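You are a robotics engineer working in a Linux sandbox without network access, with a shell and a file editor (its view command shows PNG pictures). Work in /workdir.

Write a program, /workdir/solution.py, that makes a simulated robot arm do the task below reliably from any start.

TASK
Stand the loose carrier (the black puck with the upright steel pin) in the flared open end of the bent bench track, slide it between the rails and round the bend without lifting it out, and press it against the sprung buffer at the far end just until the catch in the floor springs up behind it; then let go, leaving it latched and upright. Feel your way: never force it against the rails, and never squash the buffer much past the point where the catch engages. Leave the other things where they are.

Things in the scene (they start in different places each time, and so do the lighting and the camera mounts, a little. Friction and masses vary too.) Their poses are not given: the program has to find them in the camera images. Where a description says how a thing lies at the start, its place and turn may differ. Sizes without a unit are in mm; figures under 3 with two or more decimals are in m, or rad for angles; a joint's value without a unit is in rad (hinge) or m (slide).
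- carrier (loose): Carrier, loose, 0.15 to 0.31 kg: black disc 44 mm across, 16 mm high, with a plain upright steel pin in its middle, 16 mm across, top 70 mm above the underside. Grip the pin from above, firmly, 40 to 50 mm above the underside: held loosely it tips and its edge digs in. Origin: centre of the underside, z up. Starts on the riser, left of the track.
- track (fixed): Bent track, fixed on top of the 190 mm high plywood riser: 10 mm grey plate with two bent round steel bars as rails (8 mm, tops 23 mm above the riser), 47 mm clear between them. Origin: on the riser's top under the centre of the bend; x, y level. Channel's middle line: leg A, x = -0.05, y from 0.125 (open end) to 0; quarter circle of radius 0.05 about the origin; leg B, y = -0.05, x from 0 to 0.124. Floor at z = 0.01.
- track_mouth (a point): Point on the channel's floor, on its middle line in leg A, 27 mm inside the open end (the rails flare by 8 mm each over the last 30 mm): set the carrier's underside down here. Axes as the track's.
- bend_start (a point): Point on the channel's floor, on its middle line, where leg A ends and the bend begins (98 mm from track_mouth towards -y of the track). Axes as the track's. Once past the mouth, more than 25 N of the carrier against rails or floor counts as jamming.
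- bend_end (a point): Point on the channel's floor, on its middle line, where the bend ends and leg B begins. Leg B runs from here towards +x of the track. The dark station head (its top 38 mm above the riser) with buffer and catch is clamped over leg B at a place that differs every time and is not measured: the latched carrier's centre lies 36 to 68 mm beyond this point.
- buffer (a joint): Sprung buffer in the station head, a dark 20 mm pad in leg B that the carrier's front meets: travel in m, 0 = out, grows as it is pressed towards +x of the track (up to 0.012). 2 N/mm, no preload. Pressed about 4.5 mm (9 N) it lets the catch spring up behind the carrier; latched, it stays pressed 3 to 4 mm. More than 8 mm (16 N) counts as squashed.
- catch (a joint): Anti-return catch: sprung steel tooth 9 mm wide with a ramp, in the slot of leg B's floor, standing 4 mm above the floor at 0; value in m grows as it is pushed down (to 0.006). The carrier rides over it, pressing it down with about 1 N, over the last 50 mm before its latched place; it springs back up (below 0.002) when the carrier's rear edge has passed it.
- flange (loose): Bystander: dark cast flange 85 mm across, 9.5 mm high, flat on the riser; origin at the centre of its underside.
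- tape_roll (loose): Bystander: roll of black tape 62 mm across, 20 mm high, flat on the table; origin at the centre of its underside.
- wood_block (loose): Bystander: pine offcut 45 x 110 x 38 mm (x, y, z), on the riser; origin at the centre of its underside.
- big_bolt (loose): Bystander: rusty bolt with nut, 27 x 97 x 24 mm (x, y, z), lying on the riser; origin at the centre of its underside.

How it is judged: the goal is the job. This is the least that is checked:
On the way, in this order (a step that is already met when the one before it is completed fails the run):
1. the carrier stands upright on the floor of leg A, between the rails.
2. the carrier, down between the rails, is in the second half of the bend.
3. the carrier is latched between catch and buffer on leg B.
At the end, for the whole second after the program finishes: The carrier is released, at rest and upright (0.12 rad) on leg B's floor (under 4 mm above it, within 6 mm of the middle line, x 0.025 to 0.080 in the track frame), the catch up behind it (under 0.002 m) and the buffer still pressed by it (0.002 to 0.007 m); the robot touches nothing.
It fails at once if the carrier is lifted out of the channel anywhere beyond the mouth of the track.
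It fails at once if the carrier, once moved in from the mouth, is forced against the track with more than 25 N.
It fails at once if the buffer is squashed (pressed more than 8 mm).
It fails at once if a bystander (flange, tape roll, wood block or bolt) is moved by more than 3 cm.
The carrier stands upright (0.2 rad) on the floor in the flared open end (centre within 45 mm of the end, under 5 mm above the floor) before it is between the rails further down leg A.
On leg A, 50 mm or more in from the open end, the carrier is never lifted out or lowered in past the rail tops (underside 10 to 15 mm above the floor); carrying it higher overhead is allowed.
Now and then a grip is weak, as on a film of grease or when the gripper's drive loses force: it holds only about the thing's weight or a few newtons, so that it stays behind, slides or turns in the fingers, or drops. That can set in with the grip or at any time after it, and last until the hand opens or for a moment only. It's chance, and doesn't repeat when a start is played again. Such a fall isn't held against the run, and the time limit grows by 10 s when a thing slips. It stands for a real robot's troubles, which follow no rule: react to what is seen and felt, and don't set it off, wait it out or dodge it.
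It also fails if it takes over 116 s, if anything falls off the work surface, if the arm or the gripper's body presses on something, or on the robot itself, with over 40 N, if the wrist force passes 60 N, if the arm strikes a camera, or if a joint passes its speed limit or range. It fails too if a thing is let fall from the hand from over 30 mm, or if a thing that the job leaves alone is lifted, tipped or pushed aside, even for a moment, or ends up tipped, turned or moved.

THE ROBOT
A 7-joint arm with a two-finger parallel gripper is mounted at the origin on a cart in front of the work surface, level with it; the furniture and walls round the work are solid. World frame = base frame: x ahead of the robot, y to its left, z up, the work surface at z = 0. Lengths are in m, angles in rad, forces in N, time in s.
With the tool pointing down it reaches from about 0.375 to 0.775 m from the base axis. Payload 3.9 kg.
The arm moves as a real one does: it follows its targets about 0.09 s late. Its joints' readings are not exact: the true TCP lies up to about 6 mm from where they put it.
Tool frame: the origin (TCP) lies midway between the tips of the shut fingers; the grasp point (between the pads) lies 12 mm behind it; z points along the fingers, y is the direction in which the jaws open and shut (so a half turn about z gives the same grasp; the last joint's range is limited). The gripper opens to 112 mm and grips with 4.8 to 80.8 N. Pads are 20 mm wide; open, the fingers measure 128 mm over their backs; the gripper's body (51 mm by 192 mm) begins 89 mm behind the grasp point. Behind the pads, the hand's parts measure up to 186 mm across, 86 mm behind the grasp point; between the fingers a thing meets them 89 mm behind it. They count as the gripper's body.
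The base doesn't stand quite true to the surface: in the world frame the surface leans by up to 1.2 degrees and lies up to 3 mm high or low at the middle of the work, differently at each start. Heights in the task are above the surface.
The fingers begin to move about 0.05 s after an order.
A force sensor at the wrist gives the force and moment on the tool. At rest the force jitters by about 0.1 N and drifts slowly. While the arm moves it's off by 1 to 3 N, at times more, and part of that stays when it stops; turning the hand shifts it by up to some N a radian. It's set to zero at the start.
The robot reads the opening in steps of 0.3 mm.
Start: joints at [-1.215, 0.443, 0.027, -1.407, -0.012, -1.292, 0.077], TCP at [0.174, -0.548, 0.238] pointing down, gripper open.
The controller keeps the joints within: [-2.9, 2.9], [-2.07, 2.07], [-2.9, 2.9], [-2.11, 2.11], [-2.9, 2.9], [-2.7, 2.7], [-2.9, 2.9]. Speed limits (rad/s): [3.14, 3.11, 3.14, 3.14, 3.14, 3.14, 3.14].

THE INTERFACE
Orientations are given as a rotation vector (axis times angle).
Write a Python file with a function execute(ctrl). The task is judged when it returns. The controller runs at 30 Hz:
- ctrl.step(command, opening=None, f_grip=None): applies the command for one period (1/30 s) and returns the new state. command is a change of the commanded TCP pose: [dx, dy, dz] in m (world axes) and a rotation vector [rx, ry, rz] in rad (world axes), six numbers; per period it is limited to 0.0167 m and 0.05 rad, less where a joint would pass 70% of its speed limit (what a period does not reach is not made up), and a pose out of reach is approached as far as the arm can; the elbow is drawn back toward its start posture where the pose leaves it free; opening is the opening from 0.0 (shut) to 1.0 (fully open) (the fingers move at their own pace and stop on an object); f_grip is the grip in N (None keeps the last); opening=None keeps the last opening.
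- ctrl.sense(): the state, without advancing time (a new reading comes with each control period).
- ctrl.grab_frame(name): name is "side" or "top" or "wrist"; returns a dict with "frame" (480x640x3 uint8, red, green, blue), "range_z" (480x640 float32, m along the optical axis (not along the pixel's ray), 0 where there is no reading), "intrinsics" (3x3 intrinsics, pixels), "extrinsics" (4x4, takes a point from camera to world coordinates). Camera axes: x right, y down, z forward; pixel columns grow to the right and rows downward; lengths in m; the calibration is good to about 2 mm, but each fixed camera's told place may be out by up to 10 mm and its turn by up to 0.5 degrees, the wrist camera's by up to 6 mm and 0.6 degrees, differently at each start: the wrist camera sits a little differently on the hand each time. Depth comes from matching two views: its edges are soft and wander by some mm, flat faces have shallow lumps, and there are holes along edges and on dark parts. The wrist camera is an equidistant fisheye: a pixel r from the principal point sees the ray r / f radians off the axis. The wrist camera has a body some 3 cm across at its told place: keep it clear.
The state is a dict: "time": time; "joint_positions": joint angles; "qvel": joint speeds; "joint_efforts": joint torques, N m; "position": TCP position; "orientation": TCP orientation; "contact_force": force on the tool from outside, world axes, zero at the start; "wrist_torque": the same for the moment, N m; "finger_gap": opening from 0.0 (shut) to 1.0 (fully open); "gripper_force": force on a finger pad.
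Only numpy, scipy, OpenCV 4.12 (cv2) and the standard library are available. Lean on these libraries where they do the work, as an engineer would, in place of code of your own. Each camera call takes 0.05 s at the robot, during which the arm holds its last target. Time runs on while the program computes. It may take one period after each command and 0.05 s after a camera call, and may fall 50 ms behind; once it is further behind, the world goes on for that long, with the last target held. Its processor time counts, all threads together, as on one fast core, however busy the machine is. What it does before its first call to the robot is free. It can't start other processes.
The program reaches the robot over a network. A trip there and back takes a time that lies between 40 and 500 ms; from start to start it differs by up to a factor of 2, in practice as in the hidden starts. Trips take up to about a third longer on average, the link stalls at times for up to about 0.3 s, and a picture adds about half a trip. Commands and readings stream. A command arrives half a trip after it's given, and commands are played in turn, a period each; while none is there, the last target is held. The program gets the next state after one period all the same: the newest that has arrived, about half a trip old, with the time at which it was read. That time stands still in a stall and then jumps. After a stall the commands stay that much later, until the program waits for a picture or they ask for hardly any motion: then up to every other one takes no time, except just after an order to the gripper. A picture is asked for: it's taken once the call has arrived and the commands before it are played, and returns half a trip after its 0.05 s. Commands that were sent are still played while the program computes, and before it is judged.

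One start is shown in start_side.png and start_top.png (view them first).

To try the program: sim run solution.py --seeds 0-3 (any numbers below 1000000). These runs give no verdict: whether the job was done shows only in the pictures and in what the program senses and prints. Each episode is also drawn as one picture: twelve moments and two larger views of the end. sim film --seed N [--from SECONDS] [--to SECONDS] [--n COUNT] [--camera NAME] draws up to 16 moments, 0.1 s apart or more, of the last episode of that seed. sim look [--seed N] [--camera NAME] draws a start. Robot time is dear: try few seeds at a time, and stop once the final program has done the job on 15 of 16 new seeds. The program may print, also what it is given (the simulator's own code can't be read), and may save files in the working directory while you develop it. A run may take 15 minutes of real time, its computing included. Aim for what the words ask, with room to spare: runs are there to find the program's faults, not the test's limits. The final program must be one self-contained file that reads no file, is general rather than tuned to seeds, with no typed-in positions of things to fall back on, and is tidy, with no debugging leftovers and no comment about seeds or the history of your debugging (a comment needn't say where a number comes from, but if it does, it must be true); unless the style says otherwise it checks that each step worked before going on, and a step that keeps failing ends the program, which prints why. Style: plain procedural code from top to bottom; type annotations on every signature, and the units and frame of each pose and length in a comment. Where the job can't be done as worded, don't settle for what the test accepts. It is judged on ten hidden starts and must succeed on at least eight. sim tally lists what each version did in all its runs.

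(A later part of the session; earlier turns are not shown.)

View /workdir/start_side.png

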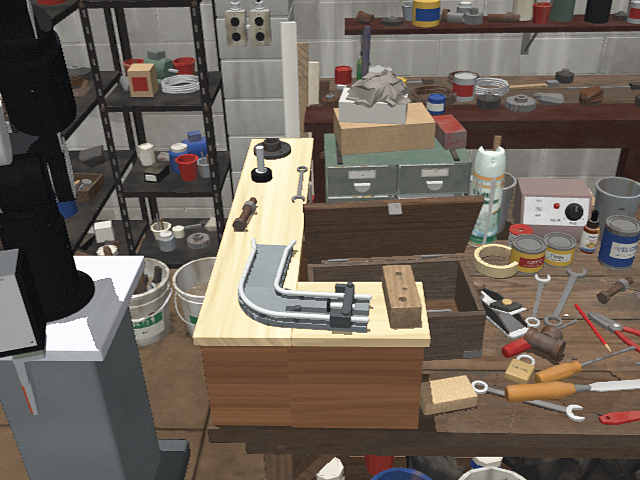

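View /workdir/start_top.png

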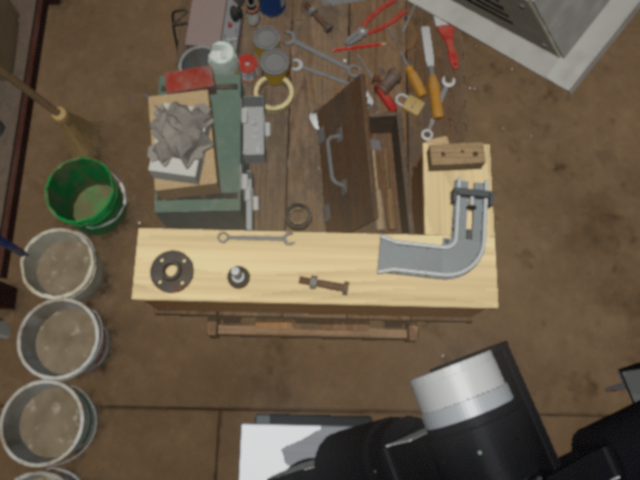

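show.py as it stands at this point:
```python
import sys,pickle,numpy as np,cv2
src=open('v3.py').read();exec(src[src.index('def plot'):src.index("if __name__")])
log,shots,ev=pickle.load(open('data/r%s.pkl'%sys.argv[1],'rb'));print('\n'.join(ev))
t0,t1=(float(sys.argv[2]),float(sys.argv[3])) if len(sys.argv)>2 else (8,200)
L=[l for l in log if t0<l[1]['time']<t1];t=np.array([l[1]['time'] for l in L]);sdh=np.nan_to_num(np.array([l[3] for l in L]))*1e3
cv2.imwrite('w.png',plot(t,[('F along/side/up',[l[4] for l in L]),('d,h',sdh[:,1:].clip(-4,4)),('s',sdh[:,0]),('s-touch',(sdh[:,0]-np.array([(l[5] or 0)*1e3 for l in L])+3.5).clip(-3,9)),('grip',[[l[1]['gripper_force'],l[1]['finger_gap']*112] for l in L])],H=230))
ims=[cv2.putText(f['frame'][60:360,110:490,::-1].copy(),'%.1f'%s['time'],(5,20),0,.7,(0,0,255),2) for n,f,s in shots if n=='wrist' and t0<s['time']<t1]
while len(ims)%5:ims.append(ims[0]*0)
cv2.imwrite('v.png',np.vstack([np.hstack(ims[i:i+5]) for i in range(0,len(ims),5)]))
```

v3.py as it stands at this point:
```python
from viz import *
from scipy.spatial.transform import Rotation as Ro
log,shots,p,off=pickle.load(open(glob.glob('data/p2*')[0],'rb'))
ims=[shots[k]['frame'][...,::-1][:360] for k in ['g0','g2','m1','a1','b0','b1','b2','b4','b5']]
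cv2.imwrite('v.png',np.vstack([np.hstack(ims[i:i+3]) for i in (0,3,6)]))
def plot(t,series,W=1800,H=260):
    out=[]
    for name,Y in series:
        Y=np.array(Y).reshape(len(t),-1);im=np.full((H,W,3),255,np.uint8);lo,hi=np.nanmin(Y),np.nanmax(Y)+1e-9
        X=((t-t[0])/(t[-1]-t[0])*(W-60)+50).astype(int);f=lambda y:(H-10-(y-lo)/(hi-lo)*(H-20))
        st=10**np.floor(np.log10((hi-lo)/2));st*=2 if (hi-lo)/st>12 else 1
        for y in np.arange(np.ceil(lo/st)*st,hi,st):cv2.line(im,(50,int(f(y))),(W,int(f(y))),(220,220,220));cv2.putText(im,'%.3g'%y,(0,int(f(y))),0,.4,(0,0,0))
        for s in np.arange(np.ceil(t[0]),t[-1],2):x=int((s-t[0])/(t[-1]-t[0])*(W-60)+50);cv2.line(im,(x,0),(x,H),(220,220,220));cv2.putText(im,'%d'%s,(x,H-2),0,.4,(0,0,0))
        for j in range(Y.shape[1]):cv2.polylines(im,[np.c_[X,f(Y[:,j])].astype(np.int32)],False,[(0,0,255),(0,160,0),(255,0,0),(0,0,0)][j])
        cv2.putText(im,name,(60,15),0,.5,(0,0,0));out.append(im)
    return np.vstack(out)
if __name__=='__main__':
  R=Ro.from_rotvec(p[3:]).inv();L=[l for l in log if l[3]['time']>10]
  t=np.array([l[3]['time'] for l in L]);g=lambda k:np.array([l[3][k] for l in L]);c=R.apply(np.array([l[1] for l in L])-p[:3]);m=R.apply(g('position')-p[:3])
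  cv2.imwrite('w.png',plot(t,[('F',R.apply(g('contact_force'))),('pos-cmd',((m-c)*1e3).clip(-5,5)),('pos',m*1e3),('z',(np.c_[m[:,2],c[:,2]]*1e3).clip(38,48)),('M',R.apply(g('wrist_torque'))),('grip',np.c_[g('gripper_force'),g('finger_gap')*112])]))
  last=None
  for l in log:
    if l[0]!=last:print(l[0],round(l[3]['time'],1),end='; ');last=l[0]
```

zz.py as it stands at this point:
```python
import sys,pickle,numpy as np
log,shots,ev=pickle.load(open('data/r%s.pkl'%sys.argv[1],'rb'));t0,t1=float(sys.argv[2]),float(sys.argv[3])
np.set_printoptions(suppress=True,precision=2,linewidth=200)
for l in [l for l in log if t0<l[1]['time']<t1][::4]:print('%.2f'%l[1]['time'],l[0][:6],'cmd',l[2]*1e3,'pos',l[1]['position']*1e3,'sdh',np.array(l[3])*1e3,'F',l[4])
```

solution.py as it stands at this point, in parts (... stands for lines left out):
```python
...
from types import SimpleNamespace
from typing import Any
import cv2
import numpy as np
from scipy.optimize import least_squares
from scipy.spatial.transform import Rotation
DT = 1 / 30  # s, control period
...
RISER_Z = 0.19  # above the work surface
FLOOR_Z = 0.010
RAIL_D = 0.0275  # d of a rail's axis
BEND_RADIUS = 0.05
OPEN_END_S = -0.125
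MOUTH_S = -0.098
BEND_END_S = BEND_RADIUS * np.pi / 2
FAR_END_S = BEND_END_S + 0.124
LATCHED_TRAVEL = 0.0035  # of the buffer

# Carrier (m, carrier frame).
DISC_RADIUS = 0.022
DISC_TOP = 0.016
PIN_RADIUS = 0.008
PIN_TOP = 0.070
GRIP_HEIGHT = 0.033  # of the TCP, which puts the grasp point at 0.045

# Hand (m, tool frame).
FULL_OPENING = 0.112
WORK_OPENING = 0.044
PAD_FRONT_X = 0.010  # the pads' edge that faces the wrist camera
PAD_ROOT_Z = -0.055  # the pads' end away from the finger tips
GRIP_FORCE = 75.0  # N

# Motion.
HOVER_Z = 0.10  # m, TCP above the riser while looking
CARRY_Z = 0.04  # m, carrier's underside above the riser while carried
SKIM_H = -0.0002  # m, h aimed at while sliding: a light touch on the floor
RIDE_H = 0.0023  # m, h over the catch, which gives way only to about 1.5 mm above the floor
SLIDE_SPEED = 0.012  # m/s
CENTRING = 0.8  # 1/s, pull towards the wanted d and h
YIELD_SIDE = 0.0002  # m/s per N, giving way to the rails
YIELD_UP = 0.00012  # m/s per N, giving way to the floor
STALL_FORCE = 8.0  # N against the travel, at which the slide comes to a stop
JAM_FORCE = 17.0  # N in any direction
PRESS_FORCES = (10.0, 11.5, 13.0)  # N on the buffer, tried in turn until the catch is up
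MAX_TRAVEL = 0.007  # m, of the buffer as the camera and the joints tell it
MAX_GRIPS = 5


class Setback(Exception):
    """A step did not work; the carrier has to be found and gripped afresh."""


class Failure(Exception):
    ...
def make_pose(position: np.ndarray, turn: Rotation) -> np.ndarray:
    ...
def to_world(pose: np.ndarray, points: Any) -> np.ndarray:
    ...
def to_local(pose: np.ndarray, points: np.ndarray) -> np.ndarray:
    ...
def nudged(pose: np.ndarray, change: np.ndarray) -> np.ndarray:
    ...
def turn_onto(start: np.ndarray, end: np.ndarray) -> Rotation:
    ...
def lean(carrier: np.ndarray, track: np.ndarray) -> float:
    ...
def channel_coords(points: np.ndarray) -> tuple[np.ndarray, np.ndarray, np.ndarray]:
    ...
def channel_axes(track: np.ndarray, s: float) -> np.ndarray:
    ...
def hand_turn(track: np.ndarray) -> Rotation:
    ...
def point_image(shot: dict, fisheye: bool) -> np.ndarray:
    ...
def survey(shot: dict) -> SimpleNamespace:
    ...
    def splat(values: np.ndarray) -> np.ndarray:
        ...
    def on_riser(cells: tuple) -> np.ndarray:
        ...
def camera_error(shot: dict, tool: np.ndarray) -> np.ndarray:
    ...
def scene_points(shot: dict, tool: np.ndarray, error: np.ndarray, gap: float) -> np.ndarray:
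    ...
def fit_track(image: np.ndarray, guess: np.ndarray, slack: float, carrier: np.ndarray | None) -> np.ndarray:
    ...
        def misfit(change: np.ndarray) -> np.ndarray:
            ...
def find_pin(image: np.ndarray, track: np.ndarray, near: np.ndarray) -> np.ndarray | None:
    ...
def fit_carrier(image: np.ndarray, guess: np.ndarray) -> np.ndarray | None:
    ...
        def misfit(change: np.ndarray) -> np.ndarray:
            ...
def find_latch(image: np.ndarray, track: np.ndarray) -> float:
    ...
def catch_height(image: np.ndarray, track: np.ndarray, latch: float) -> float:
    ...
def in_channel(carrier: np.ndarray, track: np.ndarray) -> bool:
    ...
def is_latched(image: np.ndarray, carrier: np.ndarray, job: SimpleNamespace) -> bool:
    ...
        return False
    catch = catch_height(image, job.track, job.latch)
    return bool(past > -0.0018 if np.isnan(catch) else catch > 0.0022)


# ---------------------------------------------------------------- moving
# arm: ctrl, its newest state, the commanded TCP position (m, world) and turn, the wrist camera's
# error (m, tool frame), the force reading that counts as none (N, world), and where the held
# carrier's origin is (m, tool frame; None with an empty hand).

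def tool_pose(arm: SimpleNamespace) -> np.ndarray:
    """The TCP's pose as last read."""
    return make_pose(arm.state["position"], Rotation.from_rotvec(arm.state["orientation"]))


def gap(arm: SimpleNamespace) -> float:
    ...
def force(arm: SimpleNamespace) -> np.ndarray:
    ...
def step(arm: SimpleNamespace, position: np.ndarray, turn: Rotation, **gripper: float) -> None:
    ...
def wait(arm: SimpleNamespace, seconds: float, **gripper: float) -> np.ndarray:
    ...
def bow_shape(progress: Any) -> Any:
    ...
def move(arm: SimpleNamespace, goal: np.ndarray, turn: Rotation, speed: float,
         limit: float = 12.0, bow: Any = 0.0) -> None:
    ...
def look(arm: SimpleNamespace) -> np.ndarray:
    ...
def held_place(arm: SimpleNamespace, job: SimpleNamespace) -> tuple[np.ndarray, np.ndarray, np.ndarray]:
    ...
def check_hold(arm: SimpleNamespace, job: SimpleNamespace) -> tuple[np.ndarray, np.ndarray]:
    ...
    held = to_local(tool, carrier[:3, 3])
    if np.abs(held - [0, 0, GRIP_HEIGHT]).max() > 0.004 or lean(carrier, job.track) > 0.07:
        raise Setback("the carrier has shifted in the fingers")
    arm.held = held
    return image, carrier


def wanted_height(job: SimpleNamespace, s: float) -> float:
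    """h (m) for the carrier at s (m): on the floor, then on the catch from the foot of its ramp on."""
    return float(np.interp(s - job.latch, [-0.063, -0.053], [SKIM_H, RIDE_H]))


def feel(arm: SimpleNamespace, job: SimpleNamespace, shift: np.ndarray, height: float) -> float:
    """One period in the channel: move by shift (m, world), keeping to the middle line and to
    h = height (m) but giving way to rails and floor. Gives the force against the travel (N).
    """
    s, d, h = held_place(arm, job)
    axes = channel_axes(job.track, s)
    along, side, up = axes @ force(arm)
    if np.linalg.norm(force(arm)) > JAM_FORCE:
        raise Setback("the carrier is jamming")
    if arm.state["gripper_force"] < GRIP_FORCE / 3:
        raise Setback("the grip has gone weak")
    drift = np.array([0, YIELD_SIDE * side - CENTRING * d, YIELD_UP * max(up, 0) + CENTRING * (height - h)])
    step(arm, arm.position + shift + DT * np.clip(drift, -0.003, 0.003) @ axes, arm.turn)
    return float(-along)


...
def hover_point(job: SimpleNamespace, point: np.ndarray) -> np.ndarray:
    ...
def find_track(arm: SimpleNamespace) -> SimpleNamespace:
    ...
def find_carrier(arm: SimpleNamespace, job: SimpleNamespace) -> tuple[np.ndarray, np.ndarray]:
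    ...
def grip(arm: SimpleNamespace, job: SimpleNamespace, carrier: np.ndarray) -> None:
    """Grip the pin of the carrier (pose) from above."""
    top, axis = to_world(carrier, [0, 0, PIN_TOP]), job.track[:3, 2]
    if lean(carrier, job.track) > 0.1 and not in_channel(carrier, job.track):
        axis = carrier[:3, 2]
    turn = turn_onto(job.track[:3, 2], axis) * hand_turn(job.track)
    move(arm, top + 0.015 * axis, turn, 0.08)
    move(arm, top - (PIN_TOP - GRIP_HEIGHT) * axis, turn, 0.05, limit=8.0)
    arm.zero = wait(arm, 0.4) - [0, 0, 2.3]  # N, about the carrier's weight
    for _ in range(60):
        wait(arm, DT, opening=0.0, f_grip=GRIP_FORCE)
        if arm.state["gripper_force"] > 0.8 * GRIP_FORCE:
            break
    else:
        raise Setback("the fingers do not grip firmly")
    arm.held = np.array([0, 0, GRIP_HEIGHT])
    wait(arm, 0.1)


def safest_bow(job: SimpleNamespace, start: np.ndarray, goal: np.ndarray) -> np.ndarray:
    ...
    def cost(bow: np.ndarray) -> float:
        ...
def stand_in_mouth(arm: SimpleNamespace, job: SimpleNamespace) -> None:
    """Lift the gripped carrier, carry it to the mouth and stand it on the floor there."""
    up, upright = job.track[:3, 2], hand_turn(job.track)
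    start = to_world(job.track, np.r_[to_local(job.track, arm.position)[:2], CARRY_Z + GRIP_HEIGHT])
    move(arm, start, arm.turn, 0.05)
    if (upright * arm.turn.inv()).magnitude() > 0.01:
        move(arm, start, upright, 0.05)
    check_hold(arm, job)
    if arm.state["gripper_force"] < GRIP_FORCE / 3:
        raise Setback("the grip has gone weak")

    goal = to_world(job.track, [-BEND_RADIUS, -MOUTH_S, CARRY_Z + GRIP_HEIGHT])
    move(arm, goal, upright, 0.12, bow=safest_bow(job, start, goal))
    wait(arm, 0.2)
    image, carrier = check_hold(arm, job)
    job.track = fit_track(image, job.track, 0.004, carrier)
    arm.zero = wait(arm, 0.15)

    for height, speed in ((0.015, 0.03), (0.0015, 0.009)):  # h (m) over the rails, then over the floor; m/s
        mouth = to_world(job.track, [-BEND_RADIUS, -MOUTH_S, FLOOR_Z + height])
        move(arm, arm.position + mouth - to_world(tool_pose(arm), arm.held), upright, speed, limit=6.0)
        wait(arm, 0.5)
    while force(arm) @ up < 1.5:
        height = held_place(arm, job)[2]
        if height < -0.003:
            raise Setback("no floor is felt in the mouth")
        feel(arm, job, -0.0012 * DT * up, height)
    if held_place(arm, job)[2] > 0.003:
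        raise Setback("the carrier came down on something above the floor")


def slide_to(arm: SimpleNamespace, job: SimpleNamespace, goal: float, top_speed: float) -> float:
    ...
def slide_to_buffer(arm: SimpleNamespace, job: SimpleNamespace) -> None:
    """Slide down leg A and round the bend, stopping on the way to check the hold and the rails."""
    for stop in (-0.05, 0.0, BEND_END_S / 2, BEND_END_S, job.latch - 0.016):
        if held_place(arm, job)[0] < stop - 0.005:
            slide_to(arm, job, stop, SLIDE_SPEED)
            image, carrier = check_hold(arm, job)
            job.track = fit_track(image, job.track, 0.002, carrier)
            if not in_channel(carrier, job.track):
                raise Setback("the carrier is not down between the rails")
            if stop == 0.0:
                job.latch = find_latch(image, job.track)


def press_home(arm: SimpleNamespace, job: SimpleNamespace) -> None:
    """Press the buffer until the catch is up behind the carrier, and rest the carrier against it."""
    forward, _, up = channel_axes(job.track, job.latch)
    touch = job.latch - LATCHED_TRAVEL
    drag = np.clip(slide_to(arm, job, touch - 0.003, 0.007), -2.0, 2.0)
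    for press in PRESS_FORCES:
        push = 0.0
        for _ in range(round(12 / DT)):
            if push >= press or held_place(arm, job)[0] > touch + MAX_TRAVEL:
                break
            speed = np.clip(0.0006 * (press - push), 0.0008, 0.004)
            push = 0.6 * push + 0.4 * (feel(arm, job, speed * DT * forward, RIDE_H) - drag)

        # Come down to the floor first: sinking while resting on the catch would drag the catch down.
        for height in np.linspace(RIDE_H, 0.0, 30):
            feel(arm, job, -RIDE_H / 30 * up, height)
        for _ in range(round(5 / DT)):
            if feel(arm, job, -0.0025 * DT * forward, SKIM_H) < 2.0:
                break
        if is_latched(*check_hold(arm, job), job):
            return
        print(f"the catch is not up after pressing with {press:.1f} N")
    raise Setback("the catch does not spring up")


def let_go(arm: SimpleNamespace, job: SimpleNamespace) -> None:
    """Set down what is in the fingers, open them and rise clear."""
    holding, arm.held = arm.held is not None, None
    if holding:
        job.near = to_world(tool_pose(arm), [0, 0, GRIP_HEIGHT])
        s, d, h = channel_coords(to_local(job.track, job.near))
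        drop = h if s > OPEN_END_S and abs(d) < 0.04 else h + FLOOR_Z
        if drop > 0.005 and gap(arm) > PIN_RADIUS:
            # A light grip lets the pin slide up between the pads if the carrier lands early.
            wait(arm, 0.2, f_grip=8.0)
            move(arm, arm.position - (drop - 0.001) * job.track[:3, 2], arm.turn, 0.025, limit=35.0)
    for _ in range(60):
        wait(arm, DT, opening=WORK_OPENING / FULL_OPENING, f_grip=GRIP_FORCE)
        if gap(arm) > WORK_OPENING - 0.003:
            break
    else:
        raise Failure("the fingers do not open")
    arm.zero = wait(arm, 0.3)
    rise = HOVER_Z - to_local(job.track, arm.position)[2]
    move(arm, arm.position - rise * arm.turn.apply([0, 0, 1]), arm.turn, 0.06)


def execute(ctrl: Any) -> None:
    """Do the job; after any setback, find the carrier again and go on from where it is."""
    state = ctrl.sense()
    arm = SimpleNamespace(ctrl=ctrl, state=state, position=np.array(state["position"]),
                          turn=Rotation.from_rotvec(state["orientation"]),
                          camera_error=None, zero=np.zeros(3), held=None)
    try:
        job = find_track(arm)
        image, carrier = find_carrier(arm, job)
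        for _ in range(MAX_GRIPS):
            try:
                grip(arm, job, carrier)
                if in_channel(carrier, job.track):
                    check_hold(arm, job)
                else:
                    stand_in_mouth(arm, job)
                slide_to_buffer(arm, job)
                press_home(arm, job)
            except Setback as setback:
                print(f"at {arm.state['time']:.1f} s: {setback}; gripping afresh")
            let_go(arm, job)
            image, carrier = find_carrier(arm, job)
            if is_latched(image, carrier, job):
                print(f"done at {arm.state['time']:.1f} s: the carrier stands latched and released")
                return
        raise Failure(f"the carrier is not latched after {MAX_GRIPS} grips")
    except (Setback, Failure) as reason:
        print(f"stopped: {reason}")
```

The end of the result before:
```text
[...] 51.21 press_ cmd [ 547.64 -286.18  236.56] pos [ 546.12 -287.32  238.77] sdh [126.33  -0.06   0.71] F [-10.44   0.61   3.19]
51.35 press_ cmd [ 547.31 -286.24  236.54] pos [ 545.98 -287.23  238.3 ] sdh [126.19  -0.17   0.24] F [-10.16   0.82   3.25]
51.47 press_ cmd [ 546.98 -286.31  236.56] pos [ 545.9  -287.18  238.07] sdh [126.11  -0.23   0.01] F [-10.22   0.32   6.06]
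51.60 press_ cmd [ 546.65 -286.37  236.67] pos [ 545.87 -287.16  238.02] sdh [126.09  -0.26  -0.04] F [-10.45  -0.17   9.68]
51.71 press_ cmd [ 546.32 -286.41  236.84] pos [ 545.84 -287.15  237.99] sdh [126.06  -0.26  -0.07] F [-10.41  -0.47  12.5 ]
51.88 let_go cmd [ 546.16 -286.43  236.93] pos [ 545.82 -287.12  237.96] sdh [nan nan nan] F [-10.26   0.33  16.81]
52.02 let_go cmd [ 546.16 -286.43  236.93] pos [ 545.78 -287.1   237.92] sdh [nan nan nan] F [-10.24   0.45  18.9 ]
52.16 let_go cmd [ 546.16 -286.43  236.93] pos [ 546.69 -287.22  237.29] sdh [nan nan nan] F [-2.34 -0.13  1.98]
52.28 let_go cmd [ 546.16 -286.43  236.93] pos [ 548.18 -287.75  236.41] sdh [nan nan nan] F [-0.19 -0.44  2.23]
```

```bash
cd /workdir; python3 - <<'E'
s=open('solution.py').read()
def rep(a,b,n=1):
    global s
    assert s.count(a)==n,(a,s.count(a))
    s=s.replace(a,b)
rep("SKIM_H = -0.0002","SKIM_H = -0.0004")
rep("STALL_FORCE =","SPRING_UP = 0.00005  # m per N, giving way to the floor at once\nSTALL_FORCE =")
rep("PRESS_FORCES = (10.0, 11.5, 13.0)  # N on the buffer, tried in turn until the catch is up\nMAX_TRAVEL = 0.007  # m, of the buffer as the camera and the joints tell it\n",
    "PRESS_FORCES = (9.5, 10.5, 12.0)  # N on the buffer, tried in turn until the catch is up\nMAX_TRAVEL = 0.0068  # m, of the buffer as the joints tell it\n")
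rep("LATCHED_TRAVEL = 0.0035  # of the buffer\n","LATCHED_TRAVEL = 0.0035  # of the buffer\nBUFFER_RATE = 2000.0  # N/m\n")
rep("GRIP_FORCE = 75.0  # N\n","GRIP_FORCE = 75.0  # N\nFIRM_GRIP = 45.0  # N, the least pad force that counts as a firm grip\n")
rep('arm.state["gripper_force"] < GRIP_FORCE / 3','arm.state["gripper_force"] < FIRM_GRIP',2)
rep('arm.state["gripper_force"] > 0.8 * GRIP_FORCE','arm.state["gripper_force"] > FIRM_GRIP')
rep('''    drift = np.array([0, YIELD_SIDE * side - CENTRING * d, YIELD_UP * max(up, 0) + CENTRING * (height - h)])
    step(arm, arm.position + shift + DT * np.clip(drift, -0.003, 0.003) @ axes, arm.turn)
''','''    up = max(up, 0.0)
    outward = DT * np.clip(YIELD_SIDE * side - CENTRING * d, -0.003, 0.003)
    upward = DT * (YIELD_UP * up + CENTRING * np.clip(height - h, -0.0005, 0.001)) + SPRING_UP * (up - arm.borne)
    arm.borne = up
    step(arm, arm.position + shift + outward * axes[1] + upward * axes[2], arm.turn)
''')
rep("camera_error=None, zero=np.zeros(3), held=None)","camera_error=None, zero=np.zeros(3), borne=0.0, held=None)")
rep("    arm.held = np.array([0, 0, GRIP_HEIGHT])\n","    arm.held, arm.borne = np.array([0, 0, GRIP_HEIGHT]), 0.0\n")
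rep('''the force reading that counts as none (N, world), and where the held
# carrier's origin is (m, tool frame; None with an empty hand).''','''the force reading that counts as none (N, world), the floor's upward force
# as last felt (N), and where the held carrier's origin is (m, tool frame; None with an empty hand).''')
a=s.index("    for height, speed in ((0.015");b=s.index("    if held_place(arm, job)[2] > 0.003")
s=s[:a]+'''    mouth = arm.position + to_world(job.track, [-BEND_RADIUS, -MOUTH_S, FLOOR_Z]) - carrier[:3, 3]  # TCP
    move(arm, mouth + 0.015 * up, upright, 0.025, limit=6.0)
    move(arm, mouth + 0.0012 * up, upright, 0.009, limit=6.0)
    wait(arm, 0.3)
    for _ in range(round(5 / DT)):
        if force(arm) @ up > 1.2:
            break
        feel(arm, job, -0.0009 * DT * up, held_place(arm, job)[2])
    else:
        raise Setback("no floor is felt in the mouth")
    step(arm, arm.position + 0.0003 * up, upright)  # takes back what was commanded since the touch
'''+s[b:]
rep('''def wanted_height(''','''def check_place(arm: SimpleNamespace, job: SimpleNamespace) -> tuple[np.ndarray, np.ndarray]:
    """As check_hold; also measures the rails round the carrier and sees that it is down between them."""
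    image, carrier = check_hold(arm, job)
    job.track = fit_track(image, job.track, 0.002, carrier)
    if not in_channel(carrier, job.track):
        raise Setback("the carrier is not down between the rails")
    return image, carrier


def wanted_height(''')
rep('''            image, carrier = check_hold(arm, job)
            job.track = fit_track(image, job.track, 0.002, carrier)
            if not in_channel(carrier, job.track):
                raise Setback("the carrier is not down between the rails")
''','''            image, _ = check_place(arm, job)
''')
rep('''                    check_hold(arm, job)
                else:''','''                    check_place(arm, job)
                else:''')
a=s.index("def press_home");b=s.index("def let_go")
s=s[:a]+'''def press_buffer(arm: SimpleNamespace, job: SimpleNamespace, press: float, drag: float) -> float:
    """Push on until the buffer pushes back with press (N), over the drag (N) of sliding.

    Gives the s (m) at which the carrier meets the buffer, as felt.
    """
    forward, _, up = channel_axes(job.track, job.latch)
    rise = max(RIDE_H - held_place(arm, job)[2], 0.0)
    for _ in range(15 if rise > 0.001 else 0):
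        feel(arm, job, rise / 15 * up, held_place(arm, job)[2])
    push, touch = 0.0, job.latch - LATCHED_TRAVEL
    for _ in range(round(12 / DT)):
        speed = np.clip(0.0006 * (press - push), 0.0012, 0.004)
        push = 0.5 * push + 0.5 * (feel(arm, job, speed * DT * forward, RIDE_H) - drag)
        s = float(held_place(arm, job)[0])
        if push < 4.0:
            touch = min(s - push / BUFFER_RATE, job.latch - 0.001)
        if push >= press or s > touch + MAX_TRAVEL:
            return s - push / BUFFER_RATE
    raise Setback("the buffer does not give way")


def ease_off(arm: SimpleNamespace, job: SimpleNamespace) -> None:
    """Bring the pressed carrier down to the floor, then slowly hand the buffer's load to the catch.

    In this order, as a carrier that sinks while it rests on the catch drags the catch down with it.
    """
    forward, _, up = channel_axes(job.track, job.latch)
    low = 0.0003  # m, h
    for _ in range(30):
        feel(arm, job, (low - RIDE_H) / 30 * up, low)
    for _ in range(round(1.5 / DT)):
        if held_place(arm, job)[2] > low + 0.0005:
            feel(arm, job, np.zeros(3), low)
    for _ in range(round(10 / DT)):
        speed = 0.002 * np.clip(1.2 - arm.borne / 10, 0.2, 1)
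        if feel(arm, job, -speed * DT * forward, low) < 1.5:
            return
    raise Setback("the load does not come off the hand")


def press_home(arm: SimpleNamespace, job: SimpleNamespace) -> None:
    """Press the buffer until the catch is up behind the carrier and holds it there."""
    drag = float(np.clip(slide_to(arm, job, job.latch - LATCHED_TRAVEL - 0.003, 0.007), -2.0, 2.0))
    for press in PRESS_FORCES:
        touch = press_buffer(arm, job, press, drag)
        ease_off(arm, job)
        stays_pressed = held_place(arm, job)[0] - touch > 0.002
        if stays_pressed and is_latched(*check_place(arm, job), job):
            return
        print(f"the catch is not up after pressing with {press:.1f} N")
    raise Setback("the catch does not spring up")


'''+s[b:]
open('solution.py','w').write(s)
E
cat solution.py harness.py > dev.py; sim run dev.py --seeds 0-1; python3 show.py 227288 14 70; cp w.png w2.png;python3 show.py 209804 14 90
```

View /workdir/w.png

View /workdir/w2.png

```text
seed 0: stopped at 116.01 s: out of time (116.01 s, 1.99 s of it while the program computed)
  peaks (forces smoothed over 0.04 s; joint_speed as a share of its limit): {'wrist_N': 14.56, 'joint_speed': 0.3}
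  printed:
      latched? True past -2.1 d 1.9 h 4.0 lean 0.005 catch 3.6 x 61.1
      latched? False past -3.8 d 2.2 h 0.8 lean 0.050 catch 1.4 x 61.1
      latched? True past -1.4 d 1.7 h 3.1 lean 0.009 catch 2.9 x 61.1
      latched? False past -4.7 d 1.5 h 0.7 lean 0.056 catch 1.0 x 61.1
    at 82.4 s: the carrier is jamming; gripping afresh
      latched? False past -3.7 d 1.5 h 0.7 lean 0.053 catch 0.9 x 61.1
    the catch is not up after pressing with 9.5 N
      key 209804 cam [-3.9  2.1 -2.1] peak N: mouth 2.3 slide 5.8 press along 11.3 total 16.4 travel 6.6 hmax 5.2
seed 1: stopped at 126.01 s: out of time (126.01 s, 2.34 s of it while the program computed)
  peaks (forces smoothed over 0.04 s; joint_speed as a share of its limit): {'wrist_N': 13.3, 'joint_speed': 0.27}
  printed:
      latched? True past -2.2 d 2.3 h 3.9 lean 0.012 catch 3.4 x 45.5
      latched? False past -5.1 d 1.9 h 1.0 lean 0.053 catch 1.4 x 45.5
      latched? True past -2.6 d 1.9 h 4.1 lean 0.016 catch 3.2 x 45.5
      latched? False past -4.6 d 1.6 h 0.9 lean 0.050 catch 1.2 x 45.5
    at 84.7 s: the grip has gone weak; gripping afresh
      latched? False past -4.5 d 0.6 h 0.9 lean 0.050 catch 1.4 x 45.5
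      latched? True past -2.3 d 2.2 h 3.8 lean 0.015 catch 3.2 x 45.5
      latched? False past -5.0 d 1.5 h 1.0 lean 0.052 catch 1.5 x 45.5
      latched? True past -2.0 d 1.8 h 4.0 lean 0.008 catch 2.8 x 45.5
      key 227288 cam [-3.1 -3.7 -0.5] peak N: mouth 2.4 slide 11.0 press along 10.4 total 15.7 travel 5.7 hmax 3.9
seed 0 drawn, picture: /workdir/pics/film_11_0.png
seed 1 drawn, picture: /workdir/pics/film_11_1.png
2 run
t10.7 held [ 0.  -0.  33.4] lean 0.005 sdh [-346.2  -30.6   30.7]
t14.6 held [-0.2  0.1 33.2] lean 0.005 sdh [-97.9   0.1  30.4]
t23.6 held [-0.3 -0.3 33.2] lean 0.006 sdh [-50.4  -0.8   0. ]
t29.1 held [-0.5  0.4 33.2] lean 0.006 sdh [0.2 0.7 0. ]
t33.5 held [-0.6  0.2 33.1] lean 0.009 sdh [39.2 -0.3  0. ]
t38.0 held [-0.7 -0.1 33.1] lean 0.012 sdh [78.7  0.3  2.5]
t41.5 held [-0.9  0.2 33.2] lean 0.010 sdh [107.9  -0.3   2.4]
t57.8 held [-0.9 -0.  33.2] lean 0.012 sdh [121.8   2.1   3.9]
t63.8 held [-0.2  1.2 33.4] lean 0.025 sdh [121.4   2.2   1.2]
t77.2 held [-0.2  0.9 33.5] lean 0.016 sdh [121.4   2.1   4.2]
t83.2 held [-0.1  1.4 33.4] lean 0.024 sdh [121.4   2.3   1.2]
t90.6 held [ 0.   1.4 33.4] lean 0.023 sdh [121.4   1.2   1.2]
t104.3 held [-0.6  0.9 33.5] lean 0.015 sdh [121.7   2.1   3.8]
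t110.2 held [-0.1  1.4 33.4] lean 0.022 sdh [121.2   2.1   1.3]
t123.6 held [-0.1  0.4 33.5] lean 0.008 sdh [122.    1.9   4.1]
t10.9 held [ 0.6 -0.2 33.8] lean 0.003 sdh [-347.8   54.    30.3]
t14.4 held [-0.5 -0.4 33.5] lean 0.005 sdh [-98.3  -1.8  29.2]
t24.6 held [ 0.9 -0.  33.7] lean 0.009 sdh [-48.8   0.4  -0.5]
t30.0 held [ 0.   0.2 33.6] lean 0.005 sdh [-0.5  0.2 -0.3]
t34.6 held [ 0.4 -0.2 33.6] lean 0.004 sdh [39.8 -0.2 -0.4]
t39.0 held [-0.3  0.  33.6] lean 0.007 sdh [78.3 -0.6  0.2]
t43.8 held [-0.2  0.4 33.6] lean 0.009 sdh [122.5  -0.5   2.3]
t59.2 held [-0.2 -0.  33.6] lean 0.005 sdh [137.5   2.    3.8]
t65.2 held [-0.3  1.  34. ] lean 0.017 sdh [138.3   2.3   0.5]
t76.2 held [ 0.   0.5 34.1] lean 0.009 sdh [138.2   1.5   3.1]
t82.4 held [-0.2  1.  33.9] lean 0.018 sdh [137.9   2.2   0.5]
t88.4 held [ 0.   0.8 33.8] lean 0.015 sdh [138.8   2.3   0.4]
```

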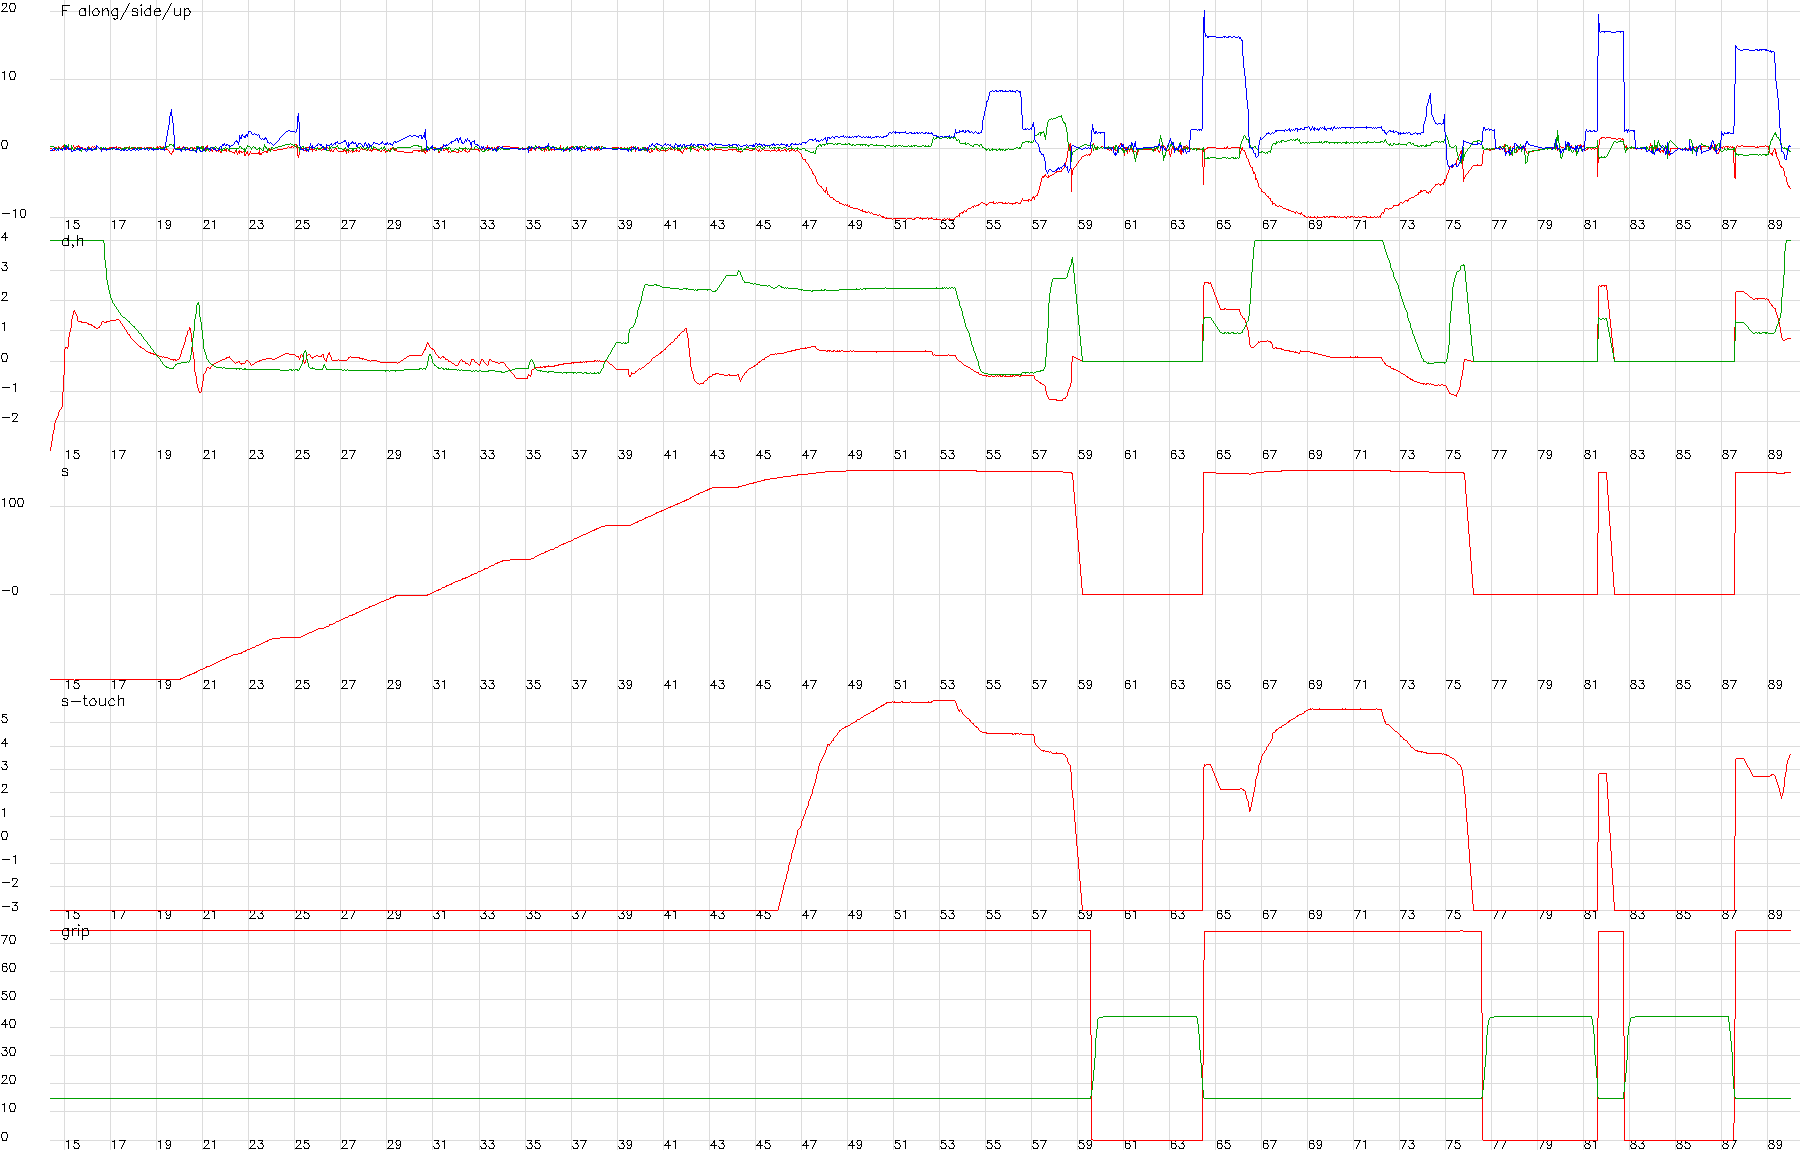

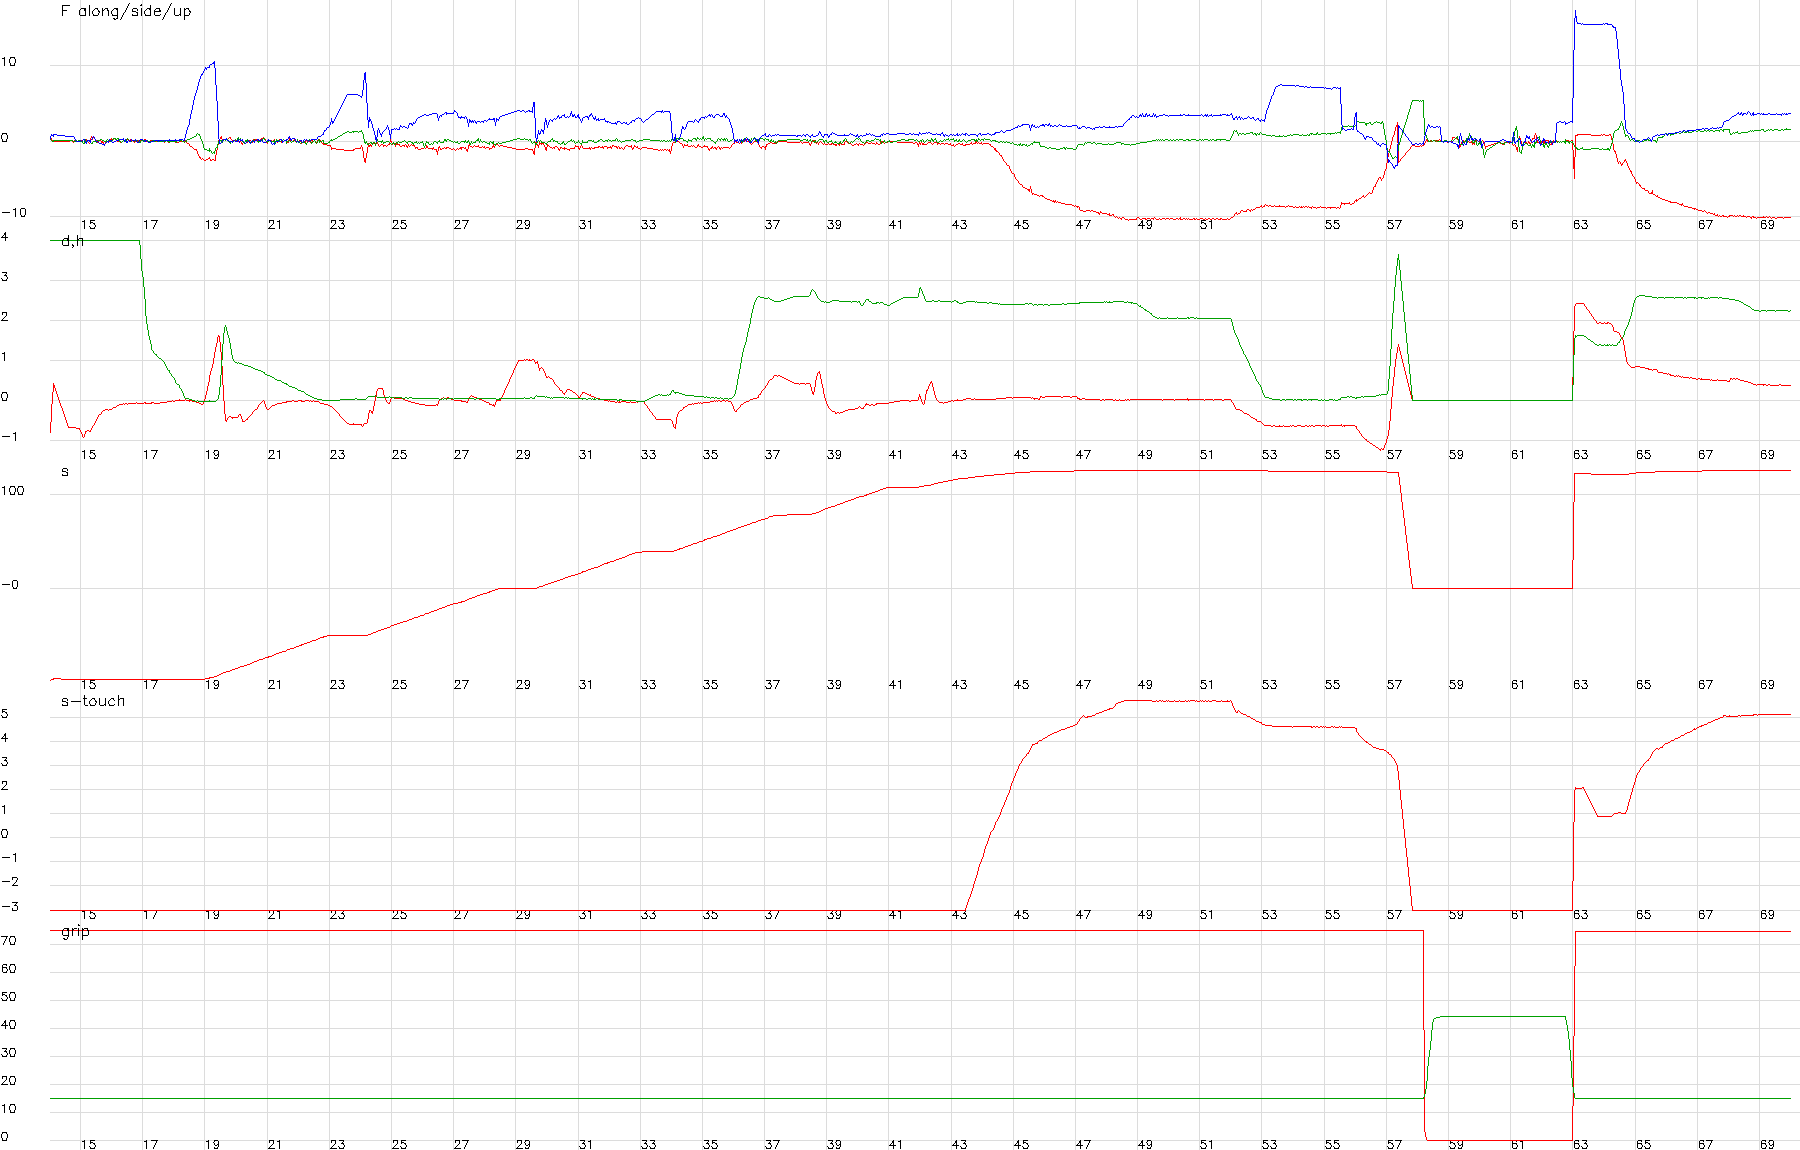

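```bash
cd /workdir; cat > jj.py <<'E'
import sys,pickle,numpy as np,cv2
src=open('v3.py').read();exec(src[src.index('def plot'):src.index("if __name__")])
log,shots,ev=pickle.load(open('data/r%s.pkl'%sys.argv[1],'rb'));t0,t1=float(sys.argv[2]),float(sys.argv[3])
L=[l for l in log if t0<l[1]['time']<t1];t=np.array([l[1]['time'] for l in L]);g=lambda k:np.array([l[1][k] for l in L])
q=g('joint_positions');q=(q-q[len(q)//3])*1e3;e=g('joint_efforts');e=e-e[len(q)//3];c=np.array([l[2] for l in L])*1e3;p=g('position')*1e3;o=p[len(q)//3].copy()
cv2.imwrite('w.png',plot(t,[('F',[l[4] for l in L]),('x cmd,pos  y cmd,pos',np.c_[c[:,0]-o[0],p[:,0]-o[0],c[:,1]-o[1],p[:,1]-o[1]].clip(-8,8)),('z cmd,pos',np.c_[c[:,2]-o[2],p[:,2]-o[2]].clip(-8,8)),('q2 q4 q6',q[:,[1,3,5]].clip(-30,30)),('q1 q3 q5 q7',q[:,[0,2,4,6]].clip(-30,30)),('tau2 tau4 tau6 tau1',e[:,[1,3,5,0]])],H=260))
E
python3 jj.py 227288 40 60
```

View /workdir/w.png

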